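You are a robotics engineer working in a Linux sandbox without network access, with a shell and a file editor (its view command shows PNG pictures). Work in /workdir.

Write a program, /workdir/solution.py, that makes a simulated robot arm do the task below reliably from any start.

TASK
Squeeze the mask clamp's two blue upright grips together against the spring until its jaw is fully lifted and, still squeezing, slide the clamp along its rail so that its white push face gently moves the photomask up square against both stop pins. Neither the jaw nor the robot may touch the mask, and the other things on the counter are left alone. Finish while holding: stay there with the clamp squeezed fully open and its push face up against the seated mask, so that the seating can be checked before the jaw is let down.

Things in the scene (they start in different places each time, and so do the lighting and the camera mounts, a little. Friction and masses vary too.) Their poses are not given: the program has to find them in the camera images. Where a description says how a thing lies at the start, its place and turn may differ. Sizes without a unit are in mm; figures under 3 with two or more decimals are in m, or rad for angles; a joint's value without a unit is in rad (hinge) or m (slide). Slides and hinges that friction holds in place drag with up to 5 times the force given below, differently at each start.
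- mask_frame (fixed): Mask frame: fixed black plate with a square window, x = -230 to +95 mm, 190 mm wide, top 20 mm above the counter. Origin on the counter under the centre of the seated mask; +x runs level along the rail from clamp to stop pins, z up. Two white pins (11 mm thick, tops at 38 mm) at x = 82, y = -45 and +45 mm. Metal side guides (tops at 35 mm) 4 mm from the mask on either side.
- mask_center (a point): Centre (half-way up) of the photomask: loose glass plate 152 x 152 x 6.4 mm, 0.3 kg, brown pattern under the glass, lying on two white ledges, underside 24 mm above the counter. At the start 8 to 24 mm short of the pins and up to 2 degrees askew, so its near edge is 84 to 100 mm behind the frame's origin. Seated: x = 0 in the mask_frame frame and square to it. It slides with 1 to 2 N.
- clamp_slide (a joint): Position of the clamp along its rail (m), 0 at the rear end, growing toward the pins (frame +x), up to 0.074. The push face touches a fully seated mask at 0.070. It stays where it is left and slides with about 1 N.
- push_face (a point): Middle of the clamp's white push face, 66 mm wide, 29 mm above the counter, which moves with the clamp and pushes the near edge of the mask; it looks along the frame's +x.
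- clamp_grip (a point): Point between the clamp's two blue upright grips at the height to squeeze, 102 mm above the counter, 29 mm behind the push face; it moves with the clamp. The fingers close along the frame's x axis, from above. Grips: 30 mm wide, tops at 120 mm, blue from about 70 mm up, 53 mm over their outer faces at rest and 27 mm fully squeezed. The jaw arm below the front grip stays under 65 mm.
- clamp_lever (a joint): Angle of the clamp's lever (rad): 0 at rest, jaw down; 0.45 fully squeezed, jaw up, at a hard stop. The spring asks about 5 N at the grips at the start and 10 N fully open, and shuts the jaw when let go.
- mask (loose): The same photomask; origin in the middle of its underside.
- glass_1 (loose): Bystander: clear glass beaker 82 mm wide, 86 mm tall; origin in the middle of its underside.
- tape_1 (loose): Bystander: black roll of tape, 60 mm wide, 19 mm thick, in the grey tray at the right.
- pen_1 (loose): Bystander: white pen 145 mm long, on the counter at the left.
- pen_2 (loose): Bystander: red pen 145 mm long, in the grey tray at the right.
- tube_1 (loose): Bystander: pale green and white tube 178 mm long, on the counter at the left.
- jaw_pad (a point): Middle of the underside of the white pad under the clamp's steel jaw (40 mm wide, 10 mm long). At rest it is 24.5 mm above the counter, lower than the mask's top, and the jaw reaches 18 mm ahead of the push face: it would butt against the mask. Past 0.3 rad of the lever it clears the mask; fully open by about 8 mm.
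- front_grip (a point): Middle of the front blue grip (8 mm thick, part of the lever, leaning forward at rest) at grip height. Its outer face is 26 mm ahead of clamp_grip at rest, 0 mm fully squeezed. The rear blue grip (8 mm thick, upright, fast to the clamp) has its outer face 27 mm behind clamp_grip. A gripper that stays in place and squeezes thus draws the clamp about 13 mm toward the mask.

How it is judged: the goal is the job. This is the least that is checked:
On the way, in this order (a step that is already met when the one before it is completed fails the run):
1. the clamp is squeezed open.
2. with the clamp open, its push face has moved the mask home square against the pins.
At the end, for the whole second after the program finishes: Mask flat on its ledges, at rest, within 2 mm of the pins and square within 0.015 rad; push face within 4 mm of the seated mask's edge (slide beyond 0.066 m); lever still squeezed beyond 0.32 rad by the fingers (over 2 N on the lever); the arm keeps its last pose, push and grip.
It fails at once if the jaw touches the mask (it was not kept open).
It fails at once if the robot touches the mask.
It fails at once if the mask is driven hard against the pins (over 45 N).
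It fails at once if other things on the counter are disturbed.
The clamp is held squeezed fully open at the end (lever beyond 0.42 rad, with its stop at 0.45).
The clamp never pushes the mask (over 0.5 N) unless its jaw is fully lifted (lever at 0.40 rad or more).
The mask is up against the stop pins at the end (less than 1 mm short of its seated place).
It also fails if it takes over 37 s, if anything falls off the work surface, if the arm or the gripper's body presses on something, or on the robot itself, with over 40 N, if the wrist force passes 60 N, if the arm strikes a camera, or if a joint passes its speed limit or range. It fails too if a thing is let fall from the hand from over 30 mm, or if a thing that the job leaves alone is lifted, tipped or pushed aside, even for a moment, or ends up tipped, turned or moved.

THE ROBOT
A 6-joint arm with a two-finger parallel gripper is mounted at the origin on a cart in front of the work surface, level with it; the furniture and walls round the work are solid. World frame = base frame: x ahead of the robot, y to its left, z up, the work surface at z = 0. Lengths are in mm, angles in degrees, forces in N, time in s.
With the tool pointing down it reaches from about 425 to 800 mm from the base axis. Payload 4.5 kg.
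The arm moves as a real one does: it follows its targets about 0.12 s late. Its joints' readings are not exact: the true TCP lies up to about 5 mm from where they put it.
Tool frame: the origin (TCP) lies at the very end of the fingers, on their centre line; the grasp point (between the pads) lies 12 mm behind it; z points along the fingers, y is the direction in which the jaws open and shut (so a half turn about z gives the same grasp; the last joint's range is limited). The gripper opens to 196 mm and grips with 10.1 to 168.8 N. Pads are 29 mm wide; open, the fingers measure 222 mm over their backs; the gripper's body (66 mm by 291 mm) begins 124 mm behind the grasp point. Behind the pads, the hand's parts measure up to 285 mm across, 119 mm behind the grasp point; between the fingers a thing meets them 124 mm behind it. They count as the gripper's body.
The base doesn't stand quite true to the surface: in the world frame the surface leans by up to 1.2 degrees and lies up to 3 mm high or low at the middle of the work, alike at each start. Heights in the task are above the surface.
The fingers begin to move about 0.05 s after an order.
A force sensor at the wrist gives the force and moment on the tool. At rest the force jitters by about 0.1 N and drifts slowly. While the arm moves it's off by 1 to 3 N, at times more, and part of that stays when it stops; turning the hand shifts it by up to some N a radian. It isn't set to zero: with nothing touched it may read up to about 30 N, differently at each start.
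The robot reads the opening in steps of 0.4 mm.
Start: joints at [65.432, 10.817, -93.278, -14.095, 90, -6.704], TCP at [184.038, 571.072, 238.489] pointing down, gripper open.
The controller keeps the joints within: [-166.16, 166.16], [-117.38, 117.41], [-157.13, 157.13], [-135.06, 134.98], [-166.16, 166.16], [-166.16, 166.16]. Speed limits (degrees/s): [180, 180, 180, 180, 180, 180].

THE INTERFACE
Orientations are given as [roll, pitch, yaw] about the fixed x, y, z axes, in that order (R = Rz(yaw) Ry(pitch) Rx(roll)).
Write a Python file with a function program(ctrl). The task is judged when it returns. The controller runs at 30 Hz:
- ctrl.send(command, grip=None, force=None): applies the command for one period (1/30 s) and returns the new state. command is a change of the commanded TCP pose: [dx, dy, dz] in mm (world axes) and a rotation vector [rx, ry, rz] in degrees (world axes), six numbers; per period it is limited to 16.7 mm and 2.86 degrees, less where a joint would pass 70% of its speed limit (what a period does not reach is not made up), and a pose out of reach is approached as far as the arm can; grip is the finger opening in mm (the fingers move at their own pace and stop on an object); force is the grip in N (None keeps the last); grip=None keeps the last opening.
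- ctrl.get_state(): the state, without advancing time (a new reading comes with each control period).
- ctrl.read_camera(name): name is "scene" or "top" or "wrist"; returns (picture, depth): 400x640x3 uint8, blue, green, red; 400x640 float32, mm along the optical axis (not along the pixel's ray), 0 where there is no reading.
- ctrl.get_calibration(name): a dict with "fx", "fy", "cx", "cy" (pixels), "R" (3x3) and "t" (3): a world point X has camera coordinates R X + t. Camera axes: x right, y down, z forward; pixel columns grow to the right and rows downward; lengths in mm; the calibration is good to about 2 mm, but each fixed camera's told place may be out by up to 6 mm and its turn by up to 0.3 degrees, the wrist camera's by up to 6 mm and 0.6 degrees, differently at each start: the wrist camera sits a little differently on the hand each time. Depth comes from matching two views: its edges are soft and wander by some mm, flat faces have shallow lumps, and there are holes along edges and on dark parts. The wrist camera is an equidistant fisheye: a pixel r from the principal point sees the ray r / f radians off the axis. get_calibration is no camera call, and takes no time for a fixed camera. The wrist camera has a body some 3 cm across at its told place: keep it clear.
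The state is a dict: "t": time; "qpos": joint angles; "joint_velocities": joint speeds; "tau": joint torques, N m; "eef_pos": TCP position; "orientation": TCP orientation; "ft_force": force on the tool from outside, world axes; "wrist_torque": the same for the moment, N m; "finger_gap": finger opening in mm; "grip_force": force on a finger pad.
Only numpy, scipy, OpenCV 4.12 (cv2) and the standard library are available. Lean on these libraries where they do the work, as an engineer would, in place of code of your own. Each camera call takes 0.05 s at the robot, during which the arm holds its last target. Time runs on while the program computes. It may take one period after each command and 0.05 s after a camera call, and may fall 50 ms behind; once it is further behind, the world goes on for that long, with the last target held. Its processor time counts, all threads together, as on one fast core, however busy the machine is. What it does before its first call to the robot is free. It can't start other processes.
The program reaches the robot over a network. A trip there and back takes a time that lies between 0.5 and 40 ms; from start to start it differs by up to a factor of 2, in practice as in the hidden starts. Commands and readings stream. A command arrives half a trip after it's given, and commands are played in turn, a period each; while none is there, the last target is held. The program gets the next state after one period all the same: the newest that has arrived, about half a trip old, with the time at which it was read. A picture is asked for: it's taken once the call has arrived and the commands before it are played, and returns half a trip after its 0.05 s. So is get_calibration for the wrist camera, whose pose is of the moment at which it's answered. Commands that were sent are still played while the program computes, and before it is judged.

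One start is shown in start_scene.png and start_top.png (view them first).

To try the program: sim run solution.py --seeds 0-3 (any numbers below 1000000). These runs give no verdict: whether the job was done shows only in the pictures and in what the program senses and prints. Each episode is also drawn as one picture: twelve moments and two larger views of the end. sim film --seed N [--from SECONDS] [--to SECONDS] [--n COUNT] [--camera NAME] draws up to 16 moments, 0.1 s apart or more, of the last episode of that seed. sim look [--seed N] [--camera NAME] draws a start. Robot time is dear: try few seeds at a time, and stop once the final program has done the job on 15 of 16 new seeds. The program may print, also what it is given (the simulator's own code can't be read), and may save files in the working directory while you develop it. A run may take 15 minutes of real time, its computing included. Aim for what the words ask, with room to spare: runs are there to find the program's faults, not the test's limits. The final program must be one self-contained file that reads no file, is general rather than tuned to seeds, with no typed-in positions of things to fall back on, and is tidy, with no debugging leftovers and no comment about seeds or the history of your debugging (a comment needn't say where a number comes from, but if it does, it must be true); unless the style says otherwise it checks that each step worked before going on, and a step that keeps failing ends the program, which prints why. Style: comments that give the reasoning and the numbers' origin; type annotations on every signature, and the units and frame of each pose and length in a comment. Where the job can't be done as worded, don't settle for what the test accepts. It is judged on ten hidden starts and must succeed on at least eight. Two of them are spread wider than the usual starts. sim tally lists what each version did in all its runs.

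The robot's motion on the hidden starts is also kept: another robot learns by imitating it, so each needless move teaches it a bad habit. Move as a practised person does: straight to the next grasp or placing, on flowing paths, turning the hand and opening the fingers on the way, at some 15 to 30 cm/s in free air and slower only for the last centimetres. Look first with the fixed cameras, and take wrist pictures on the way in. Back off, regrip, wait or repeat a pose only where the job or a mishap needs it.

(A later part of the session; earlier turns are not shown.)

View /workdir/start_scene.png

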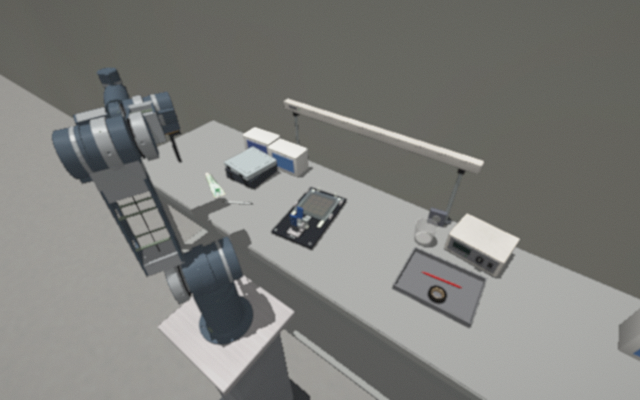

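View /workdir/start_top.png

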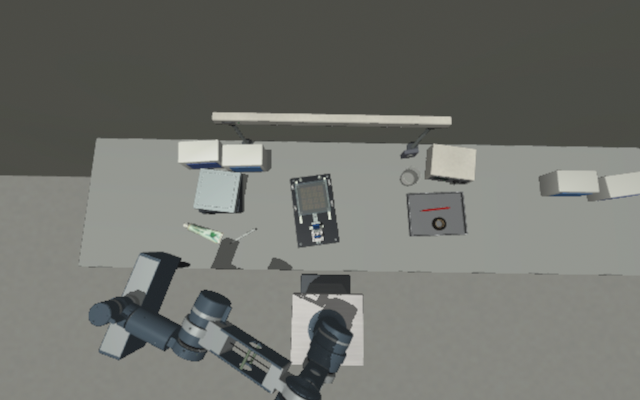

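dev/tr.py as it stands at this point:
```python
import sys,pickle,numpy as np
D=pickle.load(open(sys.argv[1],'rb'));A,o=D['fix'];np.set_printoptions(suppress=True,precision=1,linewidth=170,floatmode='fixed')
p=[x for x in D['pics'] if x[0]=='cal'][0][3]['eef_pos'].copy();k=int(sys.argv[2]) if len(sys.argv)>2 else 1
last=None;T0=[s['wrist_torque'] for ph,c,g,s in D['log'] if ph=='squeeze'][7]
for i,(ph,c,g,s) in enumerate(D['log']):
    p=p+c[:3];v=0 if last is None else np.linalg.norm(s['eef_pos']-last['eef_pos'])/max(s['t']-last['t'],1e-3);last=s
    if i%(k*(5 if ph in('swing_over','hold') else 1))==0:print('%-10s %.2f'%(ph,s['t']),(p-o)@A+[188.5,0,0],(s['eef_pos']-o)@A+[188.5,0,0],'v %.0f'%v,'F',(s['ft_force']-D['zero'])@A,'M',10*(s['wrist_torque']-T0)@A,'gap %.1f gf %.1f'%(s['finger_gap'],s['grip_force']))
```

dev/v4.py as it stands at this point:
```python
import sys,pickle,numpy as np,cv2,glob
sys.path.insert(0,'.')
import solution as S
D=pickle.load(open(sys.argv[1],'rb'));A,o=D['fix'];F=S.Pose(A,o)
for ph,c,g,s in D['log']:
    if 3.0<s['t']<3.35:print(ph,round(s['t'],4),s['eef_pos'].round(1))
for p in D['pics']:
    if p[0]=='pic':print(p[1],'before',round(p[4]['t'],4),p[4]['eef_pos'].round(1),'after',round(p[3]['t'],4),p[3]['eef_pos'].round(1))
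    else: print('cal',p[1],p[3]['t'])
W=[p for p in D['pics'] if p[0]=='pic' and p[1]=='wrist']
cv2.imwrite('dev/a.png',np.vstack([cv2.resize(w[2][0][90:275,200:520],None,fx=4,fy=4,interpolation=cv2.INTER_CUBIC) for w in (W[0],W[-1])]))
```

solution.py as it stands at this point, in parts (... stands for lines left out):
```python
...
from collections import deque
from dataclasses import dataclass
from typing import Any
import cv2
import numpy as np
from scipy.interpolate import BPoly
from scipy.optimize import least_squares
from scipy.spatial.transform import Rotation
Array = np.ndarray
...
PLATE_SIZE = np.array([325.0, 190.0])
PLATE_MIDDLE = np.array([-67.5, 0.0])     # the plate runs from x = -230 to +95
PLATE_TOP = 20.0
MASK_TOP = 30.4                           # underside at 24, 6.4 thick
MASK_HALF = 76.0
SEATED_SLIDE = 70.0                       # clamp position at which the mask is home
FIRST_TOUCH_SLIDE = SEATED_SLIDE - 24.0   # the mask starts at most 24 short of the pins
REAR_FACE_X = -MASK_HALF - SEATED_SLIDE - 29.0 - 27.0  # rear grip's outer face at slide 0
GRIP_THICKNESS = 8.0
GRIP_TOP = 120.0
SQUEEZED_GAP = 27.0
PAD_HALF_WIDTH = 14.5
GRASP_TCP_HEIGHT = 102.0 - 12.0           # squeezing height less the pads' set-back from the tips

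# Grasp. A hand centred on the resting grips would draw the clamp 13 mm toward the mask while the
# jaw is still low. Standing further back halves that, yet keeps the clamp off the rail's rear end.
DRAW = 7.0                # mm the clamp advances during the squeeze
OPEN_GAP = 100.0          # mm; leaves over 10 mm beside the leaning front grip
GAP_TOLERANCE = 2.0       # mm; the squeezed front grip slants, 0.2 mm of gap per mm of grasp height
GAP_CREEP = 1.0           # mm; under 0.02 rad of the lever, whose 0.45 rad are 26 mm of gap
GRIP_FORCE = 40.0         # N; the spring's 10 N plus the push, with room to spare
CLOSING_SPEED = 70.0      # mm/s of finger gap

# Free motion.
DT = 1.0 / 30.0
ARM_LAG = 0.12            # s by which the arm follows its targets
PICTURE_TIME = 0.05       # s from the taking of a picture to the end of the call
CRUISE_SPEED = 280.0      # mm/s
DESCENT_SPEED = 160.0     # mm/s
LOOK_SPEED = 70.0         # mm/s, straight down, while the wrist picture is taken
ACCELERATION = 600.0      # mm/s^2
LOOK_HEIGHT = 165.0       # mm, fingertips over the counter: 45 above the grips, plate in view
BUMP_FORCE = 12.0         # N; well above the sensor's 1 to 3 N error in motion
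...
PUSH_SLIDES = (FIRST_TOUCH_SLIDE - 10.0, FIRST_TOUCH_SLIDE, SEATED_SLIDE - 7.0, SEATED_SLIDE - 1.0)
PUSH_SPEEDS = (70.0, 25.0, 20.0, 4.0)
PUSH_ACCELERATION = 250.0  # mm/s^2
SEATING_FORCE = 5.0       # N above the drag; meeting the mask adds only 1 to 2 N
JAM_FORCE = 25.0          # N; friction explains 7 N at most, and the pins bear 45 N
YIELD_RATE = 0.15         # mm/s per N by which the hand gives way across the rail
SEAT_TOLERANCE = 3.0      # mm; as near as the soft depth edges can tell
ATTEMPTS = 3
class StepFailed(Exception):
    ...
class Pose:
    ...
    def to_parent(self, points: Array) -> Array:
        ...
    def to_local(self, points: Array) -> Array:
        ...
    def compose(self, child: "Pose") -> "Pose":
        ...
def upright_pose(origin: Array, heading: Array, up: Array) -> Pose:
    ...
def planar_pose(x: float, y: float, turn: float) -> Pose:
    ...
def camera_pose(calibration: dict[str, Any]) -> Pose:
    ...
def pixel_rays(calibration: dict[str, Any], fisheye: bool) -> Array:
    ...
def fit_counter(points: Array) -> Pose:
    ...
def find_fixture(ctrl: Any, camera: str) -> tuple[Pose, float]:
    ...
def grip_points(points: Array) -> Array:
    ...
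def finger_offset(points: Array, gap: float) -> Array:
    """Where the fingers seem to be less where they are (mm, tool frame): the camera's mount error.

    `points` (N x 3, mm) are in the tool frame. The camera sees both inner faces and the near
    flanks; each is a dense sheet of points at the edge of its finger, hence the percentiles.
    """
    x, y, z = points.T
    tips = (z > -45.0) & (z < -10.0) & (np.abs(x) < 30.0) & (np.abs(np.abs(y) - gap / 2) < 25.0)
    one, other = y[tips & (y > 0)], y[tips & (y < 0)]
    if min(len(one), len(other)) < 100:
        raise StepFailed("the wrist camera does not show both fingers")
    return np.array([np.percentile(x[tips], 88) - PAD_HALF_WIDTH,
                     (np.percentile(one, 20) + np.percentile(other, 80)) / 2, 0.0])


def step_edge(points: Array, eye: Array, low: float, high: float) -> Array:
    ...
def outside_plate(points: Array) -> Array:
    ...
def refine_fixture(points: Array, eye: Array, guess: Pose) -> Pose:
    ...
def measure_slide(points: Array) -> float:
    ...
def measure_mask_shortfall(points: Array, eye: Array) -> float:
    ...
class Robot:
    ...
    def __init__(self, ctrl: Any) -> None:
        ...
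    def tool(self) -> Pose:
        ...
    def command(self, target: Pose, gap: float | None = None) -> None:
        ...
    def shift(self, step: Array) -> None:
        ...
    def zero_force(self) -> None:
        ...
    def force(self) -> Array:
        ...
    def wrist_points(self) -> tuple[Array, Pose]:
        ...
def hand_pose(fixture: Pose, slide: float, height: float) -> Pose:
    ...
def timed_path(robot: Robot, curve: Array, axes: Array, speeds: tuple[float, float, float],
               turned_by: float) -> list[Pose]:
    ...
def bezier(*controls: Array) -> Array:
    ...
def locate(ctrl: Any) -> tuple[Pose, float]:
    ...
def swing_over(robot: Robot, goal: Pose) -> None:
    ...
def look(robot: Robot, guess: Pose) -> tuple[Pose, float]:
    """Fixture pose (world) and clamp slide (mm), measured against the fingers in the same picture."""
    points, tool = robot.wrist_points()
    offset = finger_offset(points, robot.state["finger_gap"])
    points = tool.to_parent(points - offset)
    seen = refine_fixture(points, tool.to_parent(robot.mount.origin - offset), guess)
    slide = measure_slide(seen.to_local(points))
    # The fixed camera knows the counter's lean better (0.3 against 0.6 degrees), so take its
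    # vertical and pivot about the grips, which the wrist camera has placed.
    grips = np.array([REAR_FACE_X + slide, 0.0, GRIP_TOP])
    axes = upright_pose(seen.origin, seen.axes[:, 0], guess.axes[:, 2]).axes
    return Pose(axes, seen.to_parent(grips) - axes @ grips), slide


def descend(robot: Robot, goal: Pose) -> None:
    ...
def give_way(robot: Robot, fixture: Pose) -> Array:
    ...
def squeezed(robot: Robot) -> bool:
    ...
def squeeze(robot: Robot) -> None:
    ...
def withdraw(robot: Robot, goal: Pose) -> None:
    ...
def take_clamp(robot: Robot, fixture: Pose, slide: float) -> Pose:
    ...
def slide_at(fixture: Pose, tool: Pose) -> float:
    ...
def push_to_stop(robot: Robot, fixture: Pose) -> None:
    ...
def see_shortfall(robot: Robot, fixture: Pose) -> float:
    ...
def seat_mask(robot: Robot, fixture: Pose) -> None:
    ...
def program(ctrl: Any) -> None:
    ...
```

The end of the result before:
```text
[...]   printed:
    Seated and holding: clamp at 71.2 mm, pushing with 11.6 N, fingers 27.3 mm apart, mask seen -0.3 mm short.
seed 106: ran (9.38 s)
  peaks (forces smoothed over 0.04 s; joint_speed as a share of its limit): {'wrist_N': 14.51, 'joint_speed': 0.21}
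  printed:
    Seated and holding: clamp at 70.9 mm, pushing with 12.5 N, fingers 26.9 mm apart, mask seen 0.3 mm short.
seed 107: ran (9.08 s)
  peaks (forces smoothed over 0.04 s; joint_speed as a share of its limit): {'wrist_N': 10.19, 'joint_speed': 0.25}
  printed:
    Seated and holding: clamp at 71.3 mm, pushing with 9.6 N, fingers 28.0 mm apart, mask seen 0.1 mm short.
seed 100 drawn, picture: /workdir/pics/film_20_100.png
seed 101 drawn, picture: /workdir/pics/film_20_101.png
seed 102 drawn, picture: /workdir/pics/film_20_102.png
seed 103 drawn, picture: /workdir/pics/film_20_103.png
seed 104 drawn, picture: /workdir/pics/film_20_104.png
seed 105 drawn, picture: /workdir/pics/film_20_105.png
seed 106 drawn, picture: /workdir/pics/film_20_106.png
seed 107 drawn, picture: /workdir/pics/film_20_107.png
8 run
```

```bash
cd /workdir; cat solution.py dev/rec_tail.py > dev/rec.py; sim run dev/rec.py --seeds 102 | tee dev/out.txt; f=$(grep -o '/workdir/dev/r_.*pkl' dev/out.txt); python3 dev/sum.py $f; python3 dev/tr.py $f 2 | tail -n +8; python3 dev/v4.py $f
```

View /workdir/dev/a.png

```text
seed 102: ran (10.24 s)
  peaks (forces smoothed over 0.04 s; joint_speed as a share of its limit): {'wrist_N': 12.78, 'joint_speed': 0.21}
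  printed:
    look [635.6 -81.2  -7.7] yaw -9.0 slide 10.5 coarse err [ -6.8   2.2 -16.4]
    Stopped: the lever is not at its stop.
    /workdir/dev/r_214147623.pkl
seed 102 drawn, picture: /workdir/pics/film_21_102.png
1 run
214147623.pkl t 7.9 sqz [4.1 1.3 5.1] slide [3.3 3.5 7.8] excess 0.8 end [71.4  0.0 90.4] F [-10.4  -0.2   7.3] pk 10.9 gap 29.079 gfmin 39 sep 14.7
swing_over 2.42 [ 18.6 155.9 247.0] [ 12.0 187.0 248.5] v 277 F [ 0.9 -1.4 -0.0] M [ 0.0 -0.3  0.0] gap 100.2 gf 0.0
swing_over 2.75 [ 26.7  64.2 240.2] [ 26.0  95.9 244.1] v 278 F [ 0.4 -1.0 -1.5] M [-0.0 -0.3 -0.1] gap 100.2 gf 0.0
swing_over 3.08 [ 21.8  -0.1 201.1] [ 24.0  11.9 221.4] v 220 F [-0.7 -3.2  2.6] M [-3.5  0.5  0.1] gap 100.2 gf 0.0
descend    3.33 [ 21.7  -0.7 178.8] [ 21.6  -0.5 186.8] v 106 F [-0.8 -0.8 -1.8] M [-0.3  0.5 -0.1] gap 100.2 gf 0.0
descend    3.40 [ 21.1  -0.6 171.7] [ 21.9  -0.6 182.8] v 59 F [0.0 0.5 0.6] M [-0.1  0.0 -0.1] gap 100.2 gf 0.0
descend    3.47 [ 19.7  -0.5 162.3] [ 22.0  -0.6 177.5] v 87 F [-0.1  0.6  1.4] M [ 0.0 -0.3  0.0] gap 100.2 gf 0.0
descend    3.53 [ 18.4  -0.4 151.9] [ 21.3  -0.5 169.8] v 125 F [-0.2 -0.2  0.7] M [-0.0 -0.1  0.0] gap 100.2 gf 0.0
descend    3.60 [ 17.8  -0.4 141.5] [ 20.1  -0.4 160.4] v 148 F [0.0 0.3 0.4] M [ 0.0  0.2 -0.1] gap 100.2 gf 0.0
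descend    3.67 [ 17.6  -0.3 131.1] [ 19.1  -0.3 150.2] v 154 F [-0.6  0.2  1.1] M [-0.1  0.4 -0.0] gap 100.2 gf 0.0
descend    3.73 [ 17.5  -0.2 120.7] [ 18.6  -0.2 139.9] v 156 F [ 0.3 -0.3  0.9] M [0.0 0.3 0.0] gap 100.2 gf 0.0
descend    3.80 [ 17.5  -0.1 110.3] [ 18.4  -0.1 129.5] v 156 F [0.8 1.0 0.5] M [-0.0  0.2  0.0] gap 100.2 gf 0.0
descend    3.87 [ 17.5  -0.1 101.4] [ 18.2  -0.0 119.1] v 154 F [ 0.8 -0.1 -0.4] M [ 0.0  0.1 -0.0] gap 100.2 gf 0.0
descend    3.93 [17.5 -0.0 95.1] [ 18.1   0.0 109.5] v 140 F [ 0.4 -0.1 -0.2] M [ 0.1  0.1 -0.0] gap 100.2 gf 0.0
descend    4.00 [17.5 -0.0 91.3] [ 17.8   0.1 101.6] v 110 F [ 0.6 -0.6 -1.7] M [0.0 0.1 0.0] gap 100.2 gf 0.0
descend    4.07 [17.5  0.0 90.0] [17.7  0.2 96.1] v 74 F [-0.0 -1.0 -0.6] M [ 0.1  0.1 -0.0] gap 100.2 gf 0.0
squeeze    4.13 [17.5  0.0 90.0] [17.7  0.2 93.0] v 38 F [ 0.3 -0.7 -1.0] M [ 0.1  0.1 -0.0] gap 99.4 gf 0.0
squeeze    4.20 [17.5  0.0 90.0] [17.8  0.2 91.7] v 14 F [-0.2 -0.1  0.0] M [ 0.0  0.0 -0.0] gap 95.9 gf 0.0
squeeze    4.27 [17.5  0.0 90.0] [17.9  0.2 91.3] v 5 F [ 0.3  0.1 -0.1] M [ 0.1 -0.0 -0.0] gap 91.5 gf 0.0
squeeze    4.33 [17.5  0.0 90.0] [18.0  0.2 91.2] v 2 F [ 0.2 -0.0  0.1] M [0.0 0.0 0.0] gap 86.9 gf 0.0
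squeeze    4.40 [17.5  0.0 90.0] [17.9  0.2 91.0] v 2 F [ 0.4 -0.3  0.4] M [ 0.1  0.1 -0.1] gap 82.2 gf 0.0
squeeze    4.47 [17.5  0.0 90.0] [17.9  0.2 90.9] v 2 F [ 0.3 -0.3  0.2] M [-0.0 -0.0 -0.0] gap 77.5 gf 0.0
squeeze    4.53 [17.5  0.0 90.0] [17.8  0.2 90.8] v 2 F [ 0.2 -0.3  0.3] M [ 0.0 -0.0  0.1] gap 72.9 gf 0.0
squeeze    4.60 [17.5  0.0 90.0] [17.9  0.2 90.9] v 1 F [ 3.6 -0.2  0.1] M [ 0.4 -7.2  0.1] gap 68.6 gf 1.2
squeeze    4.67 [17.5  0.0 90.0] [18.0  0.2 90.9] v 1 F [ 3.4 -0.3  0.8] M [ 0.4 -6.6  0.1] gap 63.9 gf 1.0
squeeze    4.73 [17.5  0.0 90.0] [18.0  0.2 90.9] v 0 F [ 3.6 -0.4  1.1] M [ 0.4 -6.5  0.2] gap 59.2 gf 1.0
squeeze    4.80 [17.5  0.0 90.0] [17.9  0.2 90.8] v 0 F [-3.5  0.2  5.1] M [ 0.5  9.3 -0.4] gap 54.6 gf 7.6
squeeze    4.87 [17.5  0.0 90.0] [17.9  0.2 90.8] v 0 F [-2.7 -0.1  4.5] M [ 0.0  7.3 -0.4] gap 49.9 gf 7.4
squeeze    4.93 [17.5  0.0 90.0] [17.9  0.2 90.8] v 0 F [-2.0 -0.5  4.2] M [-0.7  6.8 -0.2] gap 45.2 gf 7.5
squeeze    5.00 [17.5  0.0 90.0] [17.9  0.2 90.8] v 0 F [-2.0 -0.8  3.7] M [-1.1  5.7 -0.5] gap 40.6 gf 9.3
squeeze    5.07 [17.5  0.0 90.0] [17.9  0.2 90.8] v 0 F [-1.7 -1.0  3.0] M [-1.4  0.6 -0.5] gap 35.9 gf 13.8
squeeze    5.13 [17.5  0.0 90.0] [17.9  0.2 90.7] v 2 F [-2.0 -0.9  1.3] M [-2.3  4.1 -0.5] gap 31.2 gf 14.5
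squeeze    5.20 [17.5  0.0 90.0] [17.8  0.2 90.7] v 0 F [-0.2 -1.3  2.5] M [-3.4  1.5 -0.8] gap 28.7 gf 38.7
push_to_stop 5.27 [17.8 -0.0 90.0] [17.8  0.2 90.7] v 0 F [-0.0 -1.4  2.6] M [-3.3  1.9 -0.8] gap 28.7 gf 38.7
push_to_stop 5.33 [19.2 -0.0 90.1] [17.9  0.2 90.7] v 2 F [-2.3 -2.0  7.8] M [-5.5  8.5 -0.8] gap 28.7 gf 38.8
push_to_stop 5.40 [21.7 -0.0 90.1] [18.7  0.2 90.7] v 16 F [-2.6 -1.6  5.7] M [-5.4  8.9 -0.9] gap 28.7 gf 38.7
push_to_stop 5.47 [25.3 -0.1 90.2] [20.5  0.2 90.7] v 30 F [-3.3 -1.8  5.6] M [-5.5  9.1 -1.0] gap 28.7 gf 38.7
push_to_stop 5.53 [29.9 -0.1 90.2] [23.2  0.2 90.7] v 45 F [-3.0 -1.5  5.1] M [-5.4  9.1 -1.0] gap 28.7 gf 38.8
push_to_stop 5.60 [34.5 -0.1 90.3] [27.0  0.2 90.6] v 59 F [-3.3 -3.4  4.5] M [-5.4  8.7 -1.0] gap 28.7 gf 38.8
push_to_stop 5.67 [39.1 -0.1 90.3] [31.3  0.2 90.6] v 66 F [-2.6 -2.3  4.2] M [-6.1  8.0 -0.9] gap 28.7 gf 38.8
push_to_stop 5.73 [42.5 -0.1 90.4] [35.7  0.1 90.6] v 66 F [-2.0 -1.6  3.4] M [-6.2  7.0 -0.9] gap 28.7 gf 38.9
push_to_stop 5.80 [45.0 -0.2 90.4] [39.6  0.1 90.6] v 56 F [-1.8 -1.5  1.6] M [-6.7  6.5 -0.9] gap 28.7 gf 38.9
push_to_stop 5.87 [46.8 -0.2 90.4] [42.7  0.1 90.6] v 43 F [-2.5 -2.3  1.7] M [-6.9  6.2 -0.9] gap 28.7 gf 38.9
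push_to_stop 5.93 [48.5 -0.2 90.4] [45.1  0.1 90.6] v 33 F [-1.8 -3.1  0.9] M [-7.2  6.2 -0.9] gap 28.7 gf 38.9
push_to_stop 6.00 [50.1 -0.2 90.4] [46.9  0.1 90.6] v 27 F [-2.7 -3.0  0.2] M [-7.4  6.2 -0.9] gap 28.7 gf 38.9
push_to_stop 6.07 [51.7 -0.3 90.4] [48.6  0.1 90.6] v 25 F [-2.2 -2.3 -1.3] M [-7.1  6.3 -0.9] gap 28.7 gf 38.9
push_to_stop 6.13 [53.2 -0.3 90.4] [50.2  0.1 90.6] v 24 F [-2.3 -2.9 -1.6] M [-6.7  6.2 -0.9] gap 28.7 gf 38.9
push_to_stop 6.20 [54.7 -0.3 90.4] [51.8  0.1 90.5] v 23 F [-2.2 -2.6 -1.6] M [-6.2  6.2 -1.0] gap 28.7 gf 38.9
push_to_stop 6.27 [56.2 -0.4 90.4] [53.4  0.1 90.5] v 23 F [-2.6 -2.1 -2.6] M [-5.4  6.1 -1.1] gap 28.7 gf 38.9
push_to_stop 6.33 [57.7 -0.4 90.4] [54.9  0.1 90.5] v 23 F [-2.3 -1.6 -3.3] M [-4.7  6.1 -1.1] gap 28.7 gf 38.9
push_to_stop 6.40 [59.1 -0.4 90.3] [56.4  0.1 90.5] v 22 F [-2.5 -1.4 -3.8] M [-3.9  6.1 -1.2] gap 28.7 gf 38.9
push_to_stop 6.47 [60.5 -0.4 90.3] [57.9  0.1 90.5] v 22 F [-2.2 -1.9 -4.1] M [-3.1  6.1 -1.1] gap 28.7 gf 38.9
push_to_stop 6.53 [61.9 -0.4 90.3] [59.3  0.1 90.5] v 22 F [-2.8 -1.5 -3.0] M [-2.6  8.1 -1.2] gap 28.7 gf 38.9
push_to_stop 6.60 [63.2 -0.4 90.2] [60.7  0.1 90.5] v 21 F [-2.5 -1.4 -3.6] M [-2.7  8.1 -1.3] gap 28.7 gf 38.8
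push_to_stop 6.67 [64.5 -0.5 90.2] [62.1  0.0 90.5] v 21 F [-2.9 -0.8 -4.0] M [-2.5  8.0 -1.2] gap 28.7 gf 38.8
push_to_stop 6.73 [65.5 -0.5 90.2] [63.5  0.0 90.5] v 20 F [-2.4 -1.3 -3.5] M [-2.4  7.9 -1.2] gap 28.7 gf 38.8
push_to_stop 6.80 [66.3 -0.5 90.1] [64.6  0.0 90.5] v 17 F [-3.1 -0.6 -3.9] M [-2.1  8.1 -1.2] gap 28.7 gf 38.8
push_to_stop 6.87 [67.1 -0.5 90.1] [65.6  0.0 90.5] v 14 F [-2.7 -1.1 -4.0] M [-1.9  8.1 -1.1] gap 28.7 gf 38.8
push_to_stop 6.93 [67.6 -0.5 90.0] [66.5  0.0 90.5] v 12 F [-3.0 -0.5 -4.4] M [-1.7  8.1 -1.2] gap 28.7 gf 38.7
push_to_stop 7.00 [68.1 -0.5 90.0] [67.2  0.0 90.5] v 10 F [-3.0 -0.6 -4.3] M [-1.4  8.2 -1.2] gap 28.7 gf 38.7
push_to_stop 7.07 [68.5 -0.5 89.9] [67.8  0.0 90.5] v 9 F [-3.0 -0.3 -4.5] M [-1.2  8.4 -1.2] gap 28.7 gf 38.7
push_to_stop 7.13 [68.9 -0.5 89.9] [68.3  0.0 90.5] v 7 F [-2.7 -0.6 -3.7] M [-0.8  8.7 -1.1] gap 28.7 gf 38.7
push_to_stop 7.20 [69.1 -0.5 89.9] [68.7  0.0 90.5] v 6 F [-2.9 -0.3 -3.7] M [-0.7  8.7 -1.2] gap 28.7 gf 38.7
push_to_stop 7.27 [69.4 -0.5 89.8] [69.1  0.0 90.5] v 5 F [-2.9 -0.1 -3.2] M [-0.4  8.7 -1.1] gap 28.7 gf 38.7
push_to_stop 7.33 [69.7 -0.5 89.8] [69.4  0.0 90.5] v 5 F [-2.9 -0.1 -3.3] M [-0.1  8.9 -1.3] gap 28.7 gf 38.7
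push_to_stop 7.40 [69.9 -0.5 89.8] [69.7  0.0 90.5] v 5 F [-3.1  0.2 -2.6] M [ 0.2  9.0 -1.3] gap 28.7 gf 38.6
push_to_stop 7.47 [70.2 -0.5 89.7] [70.0  0.0 90.5] v 4 F [-2.7  0.3 -2.4] M [ 0.6  9.0 -1.3] gap 28.7 gf 38.6
push_to_stop 7.53 [70.5 -0.5 89.7] [70.3  0.0 90.5] v 4 F [-3.0  0.3 -2.2] M [ 0.7  9.1 -1.2] gap 28.7 gf 38.6
push_to_stop 7.60 [70.7 -0.5 89.7] [70.6  0.0 90.5] v 4 F [-2.6 -0.1 -1.7] M [ 0.9  9.2 -1.2] gap 28.7 gf 38.6
push_to_stop 7.67 [71.0 -0.5 89.7] [70.9  0.0 90.5] v 4 F [-2.6  0.4 -1.3] M [ 1.0  9.3 -1.2] gap 28.7 gf 38.6
push_to_stop 7.73 [71.3 -0.5 89.7] [71.2  0.0 90.5] v 4 F [-2.8  0.4 -1.2] M [ 1.1  9.4 -1.2] gap 28.7 gf 38.6
push_to_stop 7.80 [71.5 -0.5 89.7] [71.4  0.0 90.5] v 2 F [-8.1 -0.1  4.7] M [ 0.7 24.6 -1.3] gap 29.1 gf 38.8
hold       8.19 [71.3 -0.5 89.7] [71.4  0.0 90.4] v 0 F [-10.5  -0.0   7.3] M [-0.2 31.4 -1.3] gap 29.1 gf 38.9
hold       8.53 [71.3 -0.5 89.7] [71.4  0.0 90.4] v 0 F [-10.7  -0.4   7.3] M [-0.2 31.3 -1.3] gap 29.1 gf 38.9
hold       8.86 [71.3 -0.5 89.7] [71.4  0.0 90.4] v 0 F [-10.6  -0.1   7.2] M [-0.2 31.4 -1.3] gap 29.1 gf 38.9
swing_over 3.0167 [479.1 -29.8 222.6]
swing_over 3.05 [477.4 -36.6 218.6]
swing_over 3.0833 [475.9 -42.2 214.1]
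swing_over 3.1167 [474.8 -46.5 209.1]
swing_over 3.15 [473.8 -49.5 203.7]
swing_over 3.1833 [473.1 -51.5 198.2]
swing_over 3.2167 [472.5 -52.7 193.1]
swing_over 3.25 [472.1 -53.5 188.4]
descend 3.3333 [471.5 -54.3 179.6]
cal wrist 0.0
cal top 0.0
top before 0.0 [183.9 570.7 237.9] after 0.05 [183.9 570.7 238. ]
wrist before 3.25 [472.1 -53.5 188.4] after 3.3 [471.7 -54.1 182.4]
wrist before 7.8333 [520.3 -62.2  83.1] after 7.8917 [520.3 -62.2  83.1]
wrist before 8.8917 [520.3 -62.2  83.1] after 8.9417 [520.3 -62.2  83.1]
cal wrist 8.9417
```

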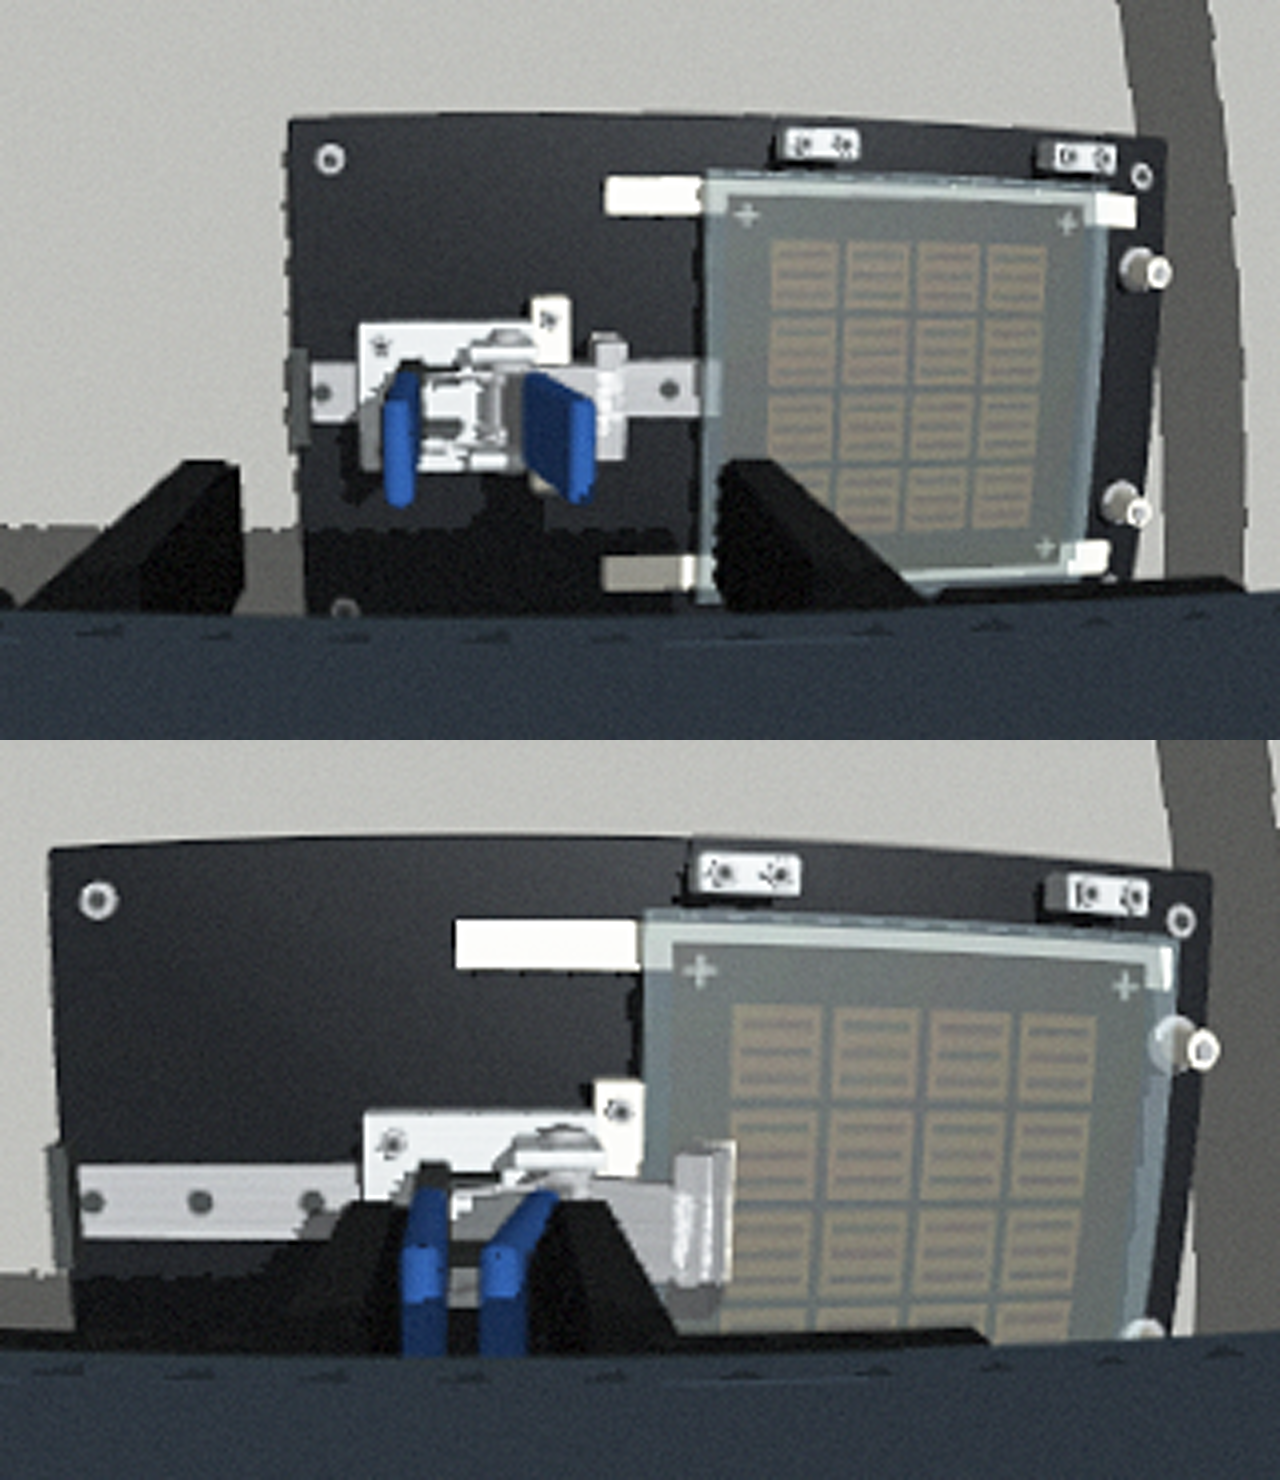

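```bash
cd /workdir; cat > dev/v5.py <<'E'
import sys,pickle,numpy as np,cv2,glob
sys.path.insert(0,'.')
import solution as S
from scipy.spatial.transform import Rotation as Ro
exec(open('dev/v3.py').read().split('rows=[]')[1].split('for f in')[0])
rows=[]
for f in sorted(glob.glob('dev/r_214*.pkl')):
    D=pickle.load(open(f,'rb'));_,_,c,s=D['pics'][0]
    tool=S.Pose(Ro.from_euler('xyz',s['orientation'],degrees=True).as_matrix(),s['eef_pos'])
    dep=[p for p in D['pics'] if p[0]=='pic' and p[1]=='wrist'][0][2][1]
    T=tool.to_local(S.camera_pose(c).to_parent(S.pixel_rays(c,True)*dep[...,None]))[dep>0]
    P=T[(abs(T[:,1])<75)&(T[:,2]<15)][::3]
    rows.append(scat(P[:,0],P[:,2],(-30,60),(-240,20),k=4))
    B=T[(abs(T[:,1])<30)&(T[:,2]<-100)]
    tip=T[(abs(abs(T[:,1])-56)<12)&(T[:,2]>-40)&(T[:,2]<20)&(abs(T[:,0])<25)]
    print(f,S.finger_offset(T,100).round(1),len(B),np.percentile(tip[:,2],[80,90,95]).round(1),D['log'][-1][3]['finger_gap'],D['fix'][1][2].round(1))
cv2.imwrite('dev/a.png',np.hstack(rows))
E
python3 dev/v5.py
```

View /workdir/dev/a.png

```text
dev/r_214013660.pkl [-1.3 -2.1  0. ] 30203 [-12.7  -6.4   1.4] 26.925 -1.4
dev/r_214013729.pkl [-3.6  3.4  0. ] 30425 [-11.5  -5.1   0.7] 27.284 -2.9
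dev/r_214013903.pkl [-2.3  3.6  0. ] 30462 [-12.6  -6.8   1.7] 26.925 -0.9
dev/r_214014836.pkl [0.6 1.7 0. ] 32508 [-12.6  -6.6   2.9] 27.284 -0.8
dev/r_214147623.pkl [3.3 1.6 0. ] 34922 [-8.8 -3.5  5.3] 29.079 -7.7
```

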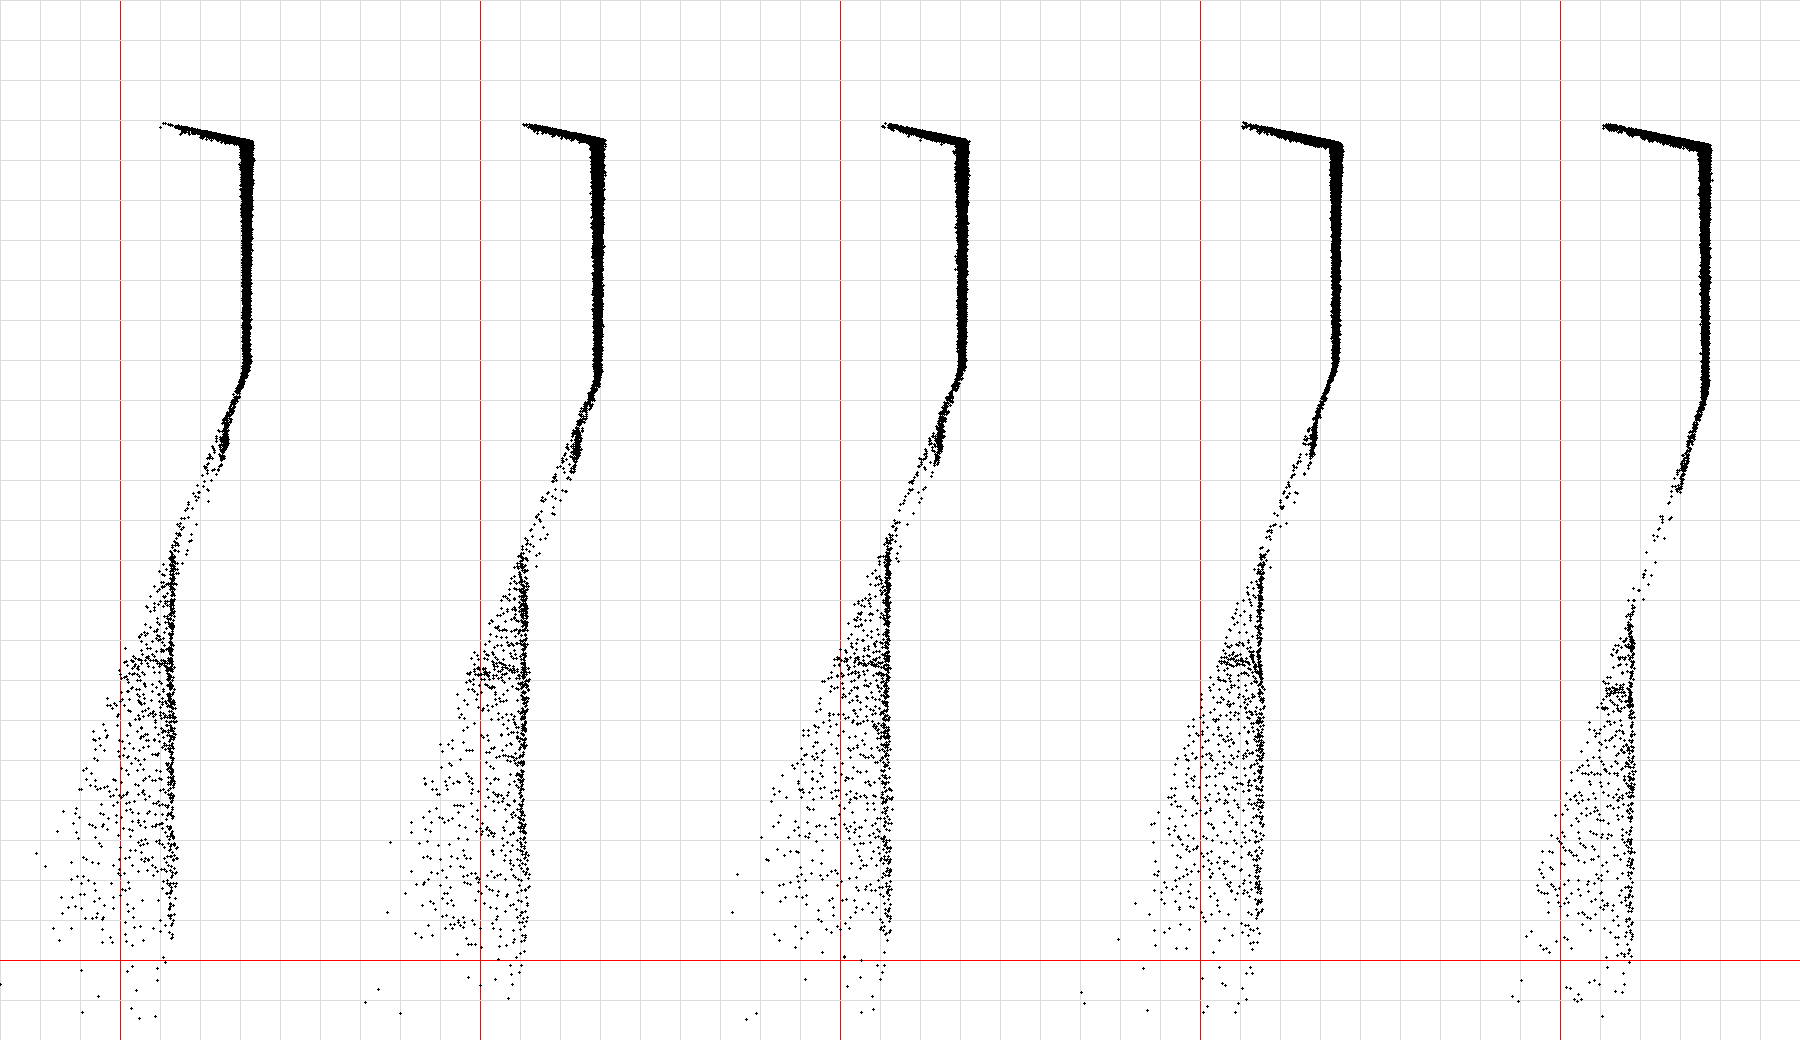

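```bash
cd /workdir; python3 - <<'E'
s=open('solution.py').read()
def rep(a,b):
    global s
    assert s.count(a)==1,a
    s=s.replace(a,b)
rep('''GAP_TOLERANCE = 2.0       # mm; the squeezed front grip slants, 0.2 mm of gap per mm of grasp height
''','''GAP_TOLERANCE = 3.2       # mm; the squeezed front grip slants by 1 in 4, so the gap varies with the
                          # grasp's height, which the wrist camera's mount can put out by 6 mm
''')
rep('''"""Fixture pose (world) and clamp slide (mm), measured against the fingers in the same picture."""''','''"""Fixture pose (world) and clamp slide (mm), measured against the fingers in one picture."""''')
rep('''hence the percentiles.
''','''hence the percentiles.
    The error along the fingers is left: the blue grips are 50 mm tall.
''')
open('solution.py','w').write(s)
E
sim run solution.py --seeds 200-215 | grep -v -e drawn -e printed:
```

```text
seed 200: ran (8.88 s)
  peaks (forces smoothed over 0.04 s; joint_speed as a share of its limit): {'wrist_N': 15.24, 'joint_speed': 0.2}
    Seated and holding: clamp at 72.2 mm, pushing with 13.7 N, fingers 27.6 mm apart, mask seen -0.3 mm short.
seed 201: ran (8.72 s)
  peaks (forces smoothed over 0.04 s; joint_speed as a share of its limit): {'wrist_N': 14.93, 'joint_speed': 0.24}
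    Seated and holding: clamp at 71.2 mm, pushing with 12.4 N, fingers 27.6 mm apart, mask seen 0.1 mm short.
seed 202: ran (8.86 s)
  peaks (forces smoothed over 0.04 s; joint_speed as a share of its limit): {'wrist_N': 11.0, 'joint_speed': 0.25}
    Seated and holding: clamp at 70.4 mm, pushing with 9.7 N, fingers 27.6 mm apart, mask seen 0.1 mm short.
seed 203: ran (9.56 s)
  peaks (forces smoothed over 0.04 s; joint_speed as a share of its limit): {'wrist_N': 18.21, 'joint_speed': 0.23}
    Seated and holding: clamp at 72.3 mm, pushing with 15.3 N, fingers 28.7 mm apart, mask seen -0.0 mm short.
seed 204: ran (8.42 s)
  peaks (forces smoothed over 0.04 s; joint_speed as a share of its limit): {'wrist_N': 13.25, 'joint_speed': 0.21}
    Seated and holding: clamp at 71.9 mm, pushing with 10.7 N, fingers 27.6 mm apart, mask seen -0.1 mm short.
seed 205: ran (8.59 s)
  peaks (forces smoothed over 0.04 s; joint_speed as a share of its limit): {'wrist_N': 14.04, 'joint_speed': 0.21}
    Seated and holding: clamp at 70.2 mm, pushing with 12.9 N, fingers 26.6 mm apart, mask seen -1.1 mm short.
seed 206: ran (9.28 s)
  peaks (forces smoothed over 0.04 s; joint_speed as a share of its limit): {'wrist_N': 13.6, 'joint_speed': 0.21}
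    Seated and holding: clamp at 71.8 mm, pushing with 12.2 N, fingers 27.6 mm apart, mask seen -0.2 mm short.
seed 207: ran (9.25 s)
  peaks (forces smoothed over 0.04 s; joint_speed as a share of its limit): {'wrist_N': 13.09, 'joint_speed': 0.21}
    Seated and holding: clamp at 70.9 mm, pushing with 12.3 N, fingers 27.3 mm apart, mask seen -0.2 mm short.
seed 208: ran (8.66 s)
  peaks (forces smoothed over 0.04 s; joint_speed as a share of its limit): {'wrist_N': 17.31, 'joint_speed': 0.25}
    Seated and holding: clamp at 71.0 mm, pushing with 14.6 N, fingers 26.6 mm apart, mask seen -0.5 mm short.
seed 209: ran (8.85 s)
  peaks (forces smoothed over 0.04 s; joint_speed as a share of its limit): {'wrist_N': 11.75, 'joint_speed': 0.21}
    Seated and holding: clamp at 71.0 mm, pushing with 9.6 N, fingers 26.2 mm apart, mask seen -0.7 mm short.
seed 210: ran (9.15 s)
  peaks (forces smoothed over 0.04 s; joint_speed as a share of its limit): {'wrist_N': 16.21, 'joint_speed': 0.25}
    Seated and holding: clamp at 72.0 mm, pushing with 13.6 N, fingers 26.9 mm apart, mask seen -0.7 mm short.
seed 211: ran (9.48 s)
  peaks (forces smoothed over 0.04 s; joint_speed as a share of its limit): {'wrist_N': 16.59, 'joint_speed': 0.25}
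    Seated and holding: clamp at 70.7 mm, pushing with 13.0 N, fingers 26.9 mm apart, mask seen -0.1 mm short.
seed 212: ran (9.28 s)
  peaks (forces smoothed over 0.04 s; joint_speed as a share of its limit): {'wrist_N': 16.11, 'joint_speed': 0.26}
    Seated and holding: clamp at 70.3 mm, pushing with 13.9 N, fingers 26.6 mm apart, mask seen -0.1 mm short.
seed 213: ran (8.78 s)
  peaks (forces smoothed over 0.04 s; joint_speed as a share of its limit): {'wrist_N': 11.71, 'joint_speed': 0.21}
    Seated and holding: clamp at 71.2 mm, pushing with 10.7 N, fingers 26.6 mm apart, mask seen 0.2 mm short.
seed 214: ran (9.25 s)
  peaks (forces smoothed over 0.04 s; joint_speed as a share of its limit): {'wrist_N': 15.19, 'joint_speed': 0.28}
    Seated and holding: clamp at 70.5 mm, pushing with 12.0 N, fingers 28.0 mm apart, mask seen 0.2 mm short.
seed 215: ran (9.85 s)
  peaks (forces smoothed over 0.04 s; joint_speed as a share of its limit): {'wrist_N': 15.44, 'joint_speed': 0.26}
    Seated and holding: clamp at 71.4 mm, pushing with 13.2 N, fingers 27.6 mm apart, mask seen 0.3 mm short.
16 run
```

```bash
cd /workdir; python3 - <<'E'
import cv2,glob,numpy as np
a=[];b=[]
for s in range(200,216):
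    im=cv2.imread(sorted(glob.glob(f'pics/film_*_{s}.png'))[-1])
    w=cv2.resize(im[835:955,225:445],None,fx=2.1,fy=2.1,interpolation=cv2.INTER_CUBIC);cv2.putText(w,str(s),(4,18),0,.6,(0,255,255),2);a.append(w)
    b.append(cv2.resize(im[795:995,720:1090],(462,250)))
g=lambda a:np.vstack([np.hstack(a[i:i+4]) for i in range(0,16,4)])
cv2.imwrite('dev/a.png',g(a));cv2.imwrite('dev/b.png',g(b))
E
sim tally; rm -rf __pycache__; grep -n -i -e seed -e debug -e 'open(' solution.py
```

View /workdir/dev/a.png

View /workdir/dev/b.png

```text
version 1, dev/probe0.py: 4 runs, on seeds 0-3; peak wrist force 0 N, highest fall 0 mm, largest shift of a thing to be left alone 0 mm
version 2, dev/probe1.py: 3 runs, on seeds 0-2; peak wrist force 1 N, highest fall 0 mm, largest shift of a thing to be left alone 0 mm
version 3, dev/rec.py: 1 runs, on seeds 0; peak wrist force 18 N, highest fall 0 mm, largest shift of a thing to be left alone 0 mm
version 4, dev/rec.py: 4 runs, on seeds 0-3; peak wrist force 15 N, highest fall 0 mm, largest shift of a thing to be left alone 0 mm
version 5, solution.py: 8 runs, on seeds 100-107; peak wrist force 16 N, highest fall 0 mm, largest shift of a thing to be left alone 0 mm
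version 6, dev/rec.py: 1 runs, on seeds 102; peak wrist force 13 N, highest fall 0 mm, largest shift of a thing to be left alone 0 mm
version 7, solution.py as it stands: 16 runs, on seeds 200-215; peak wrist force 18 N, highest fall 0 mm, largest shift of a thing to be left alone 0 mm
```

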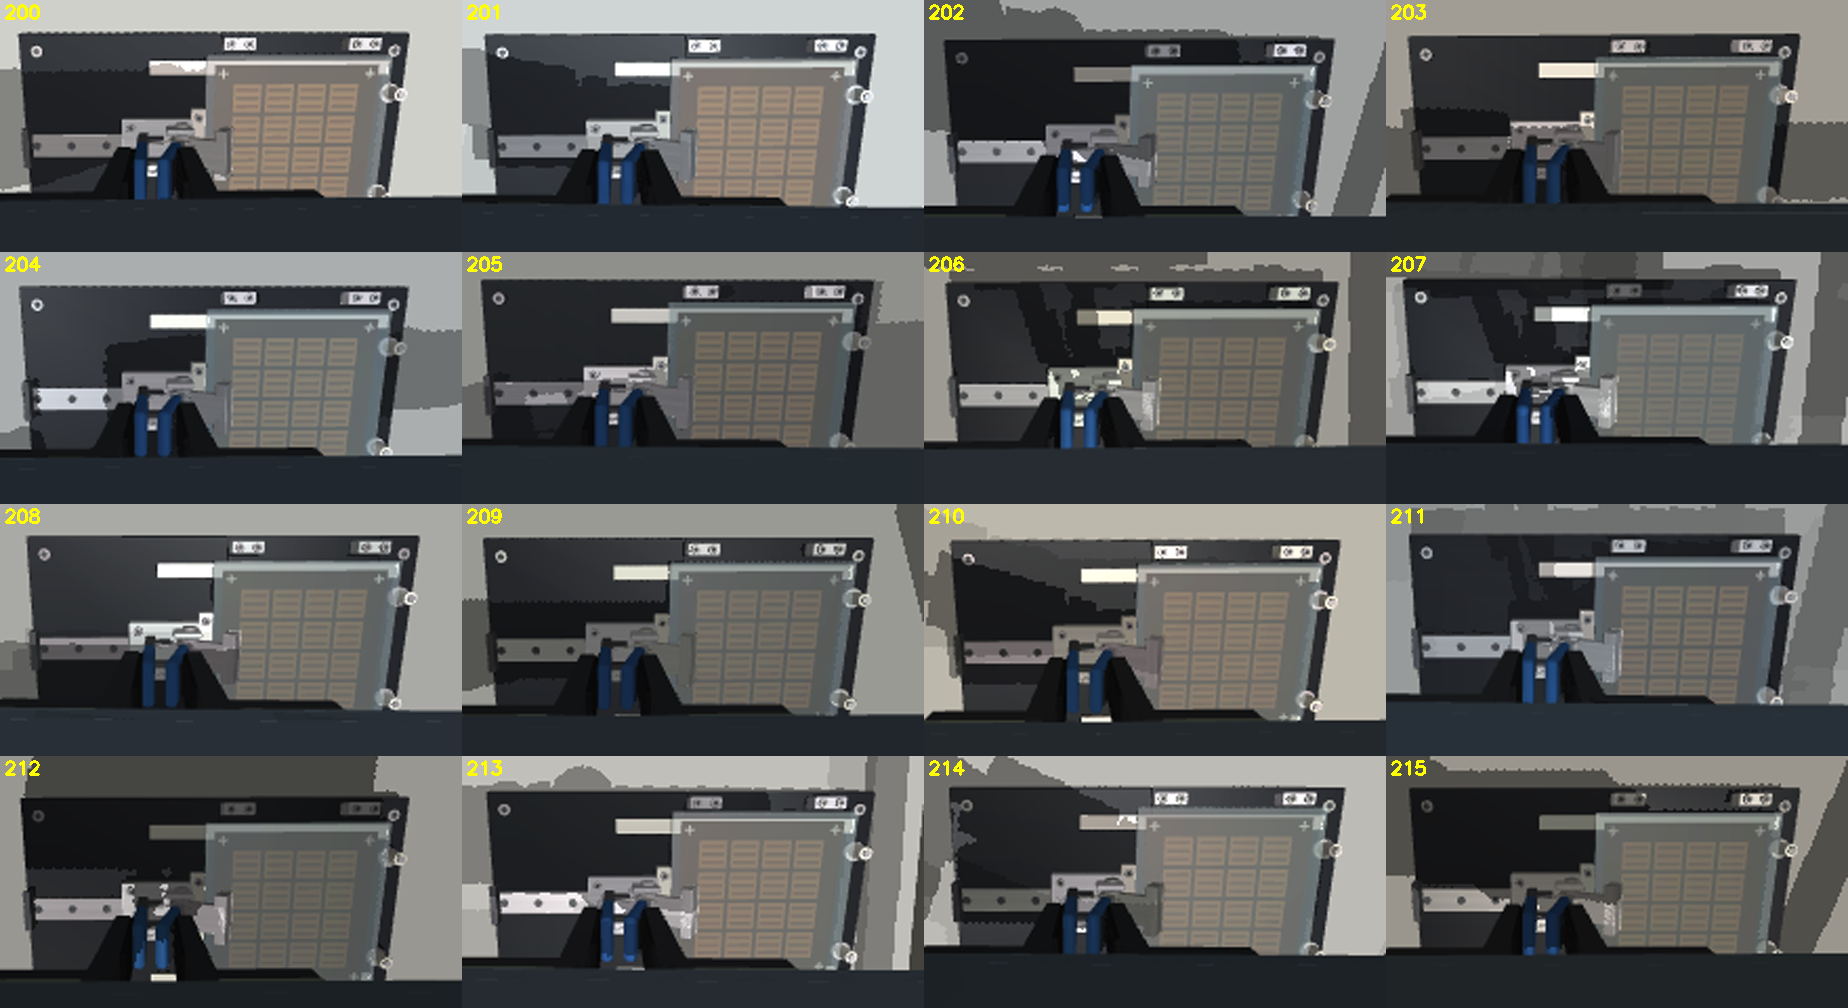

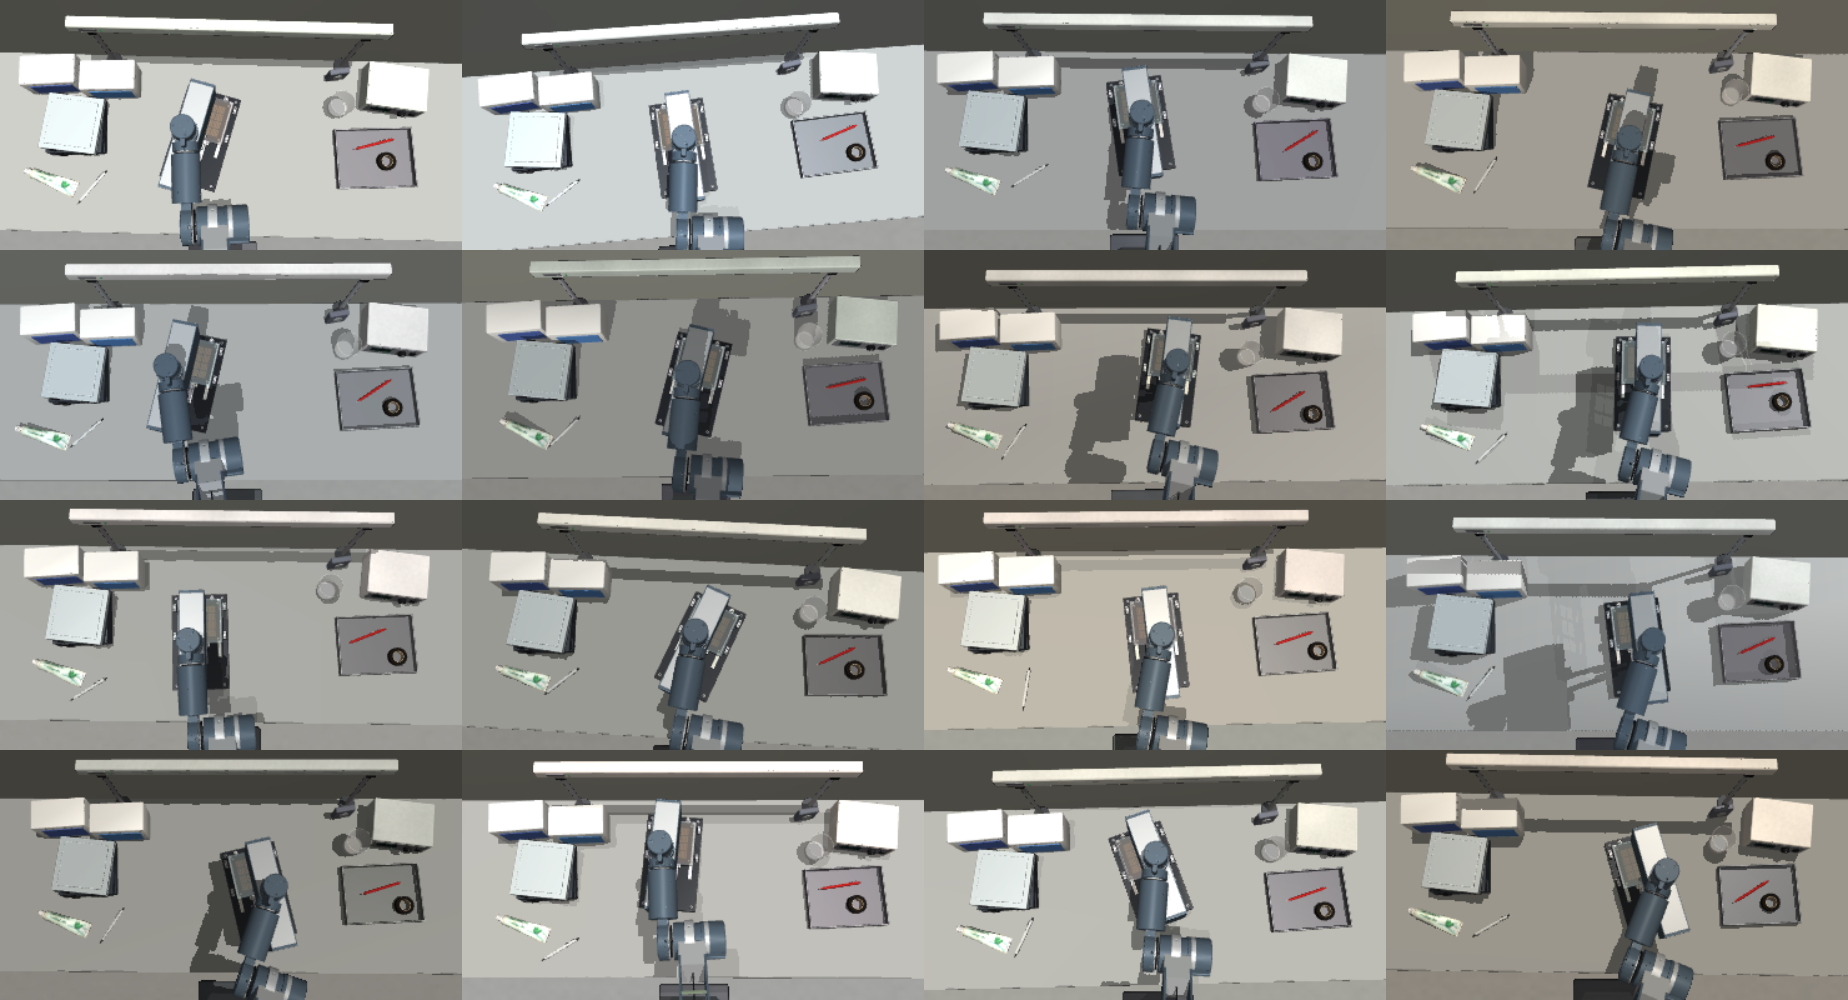

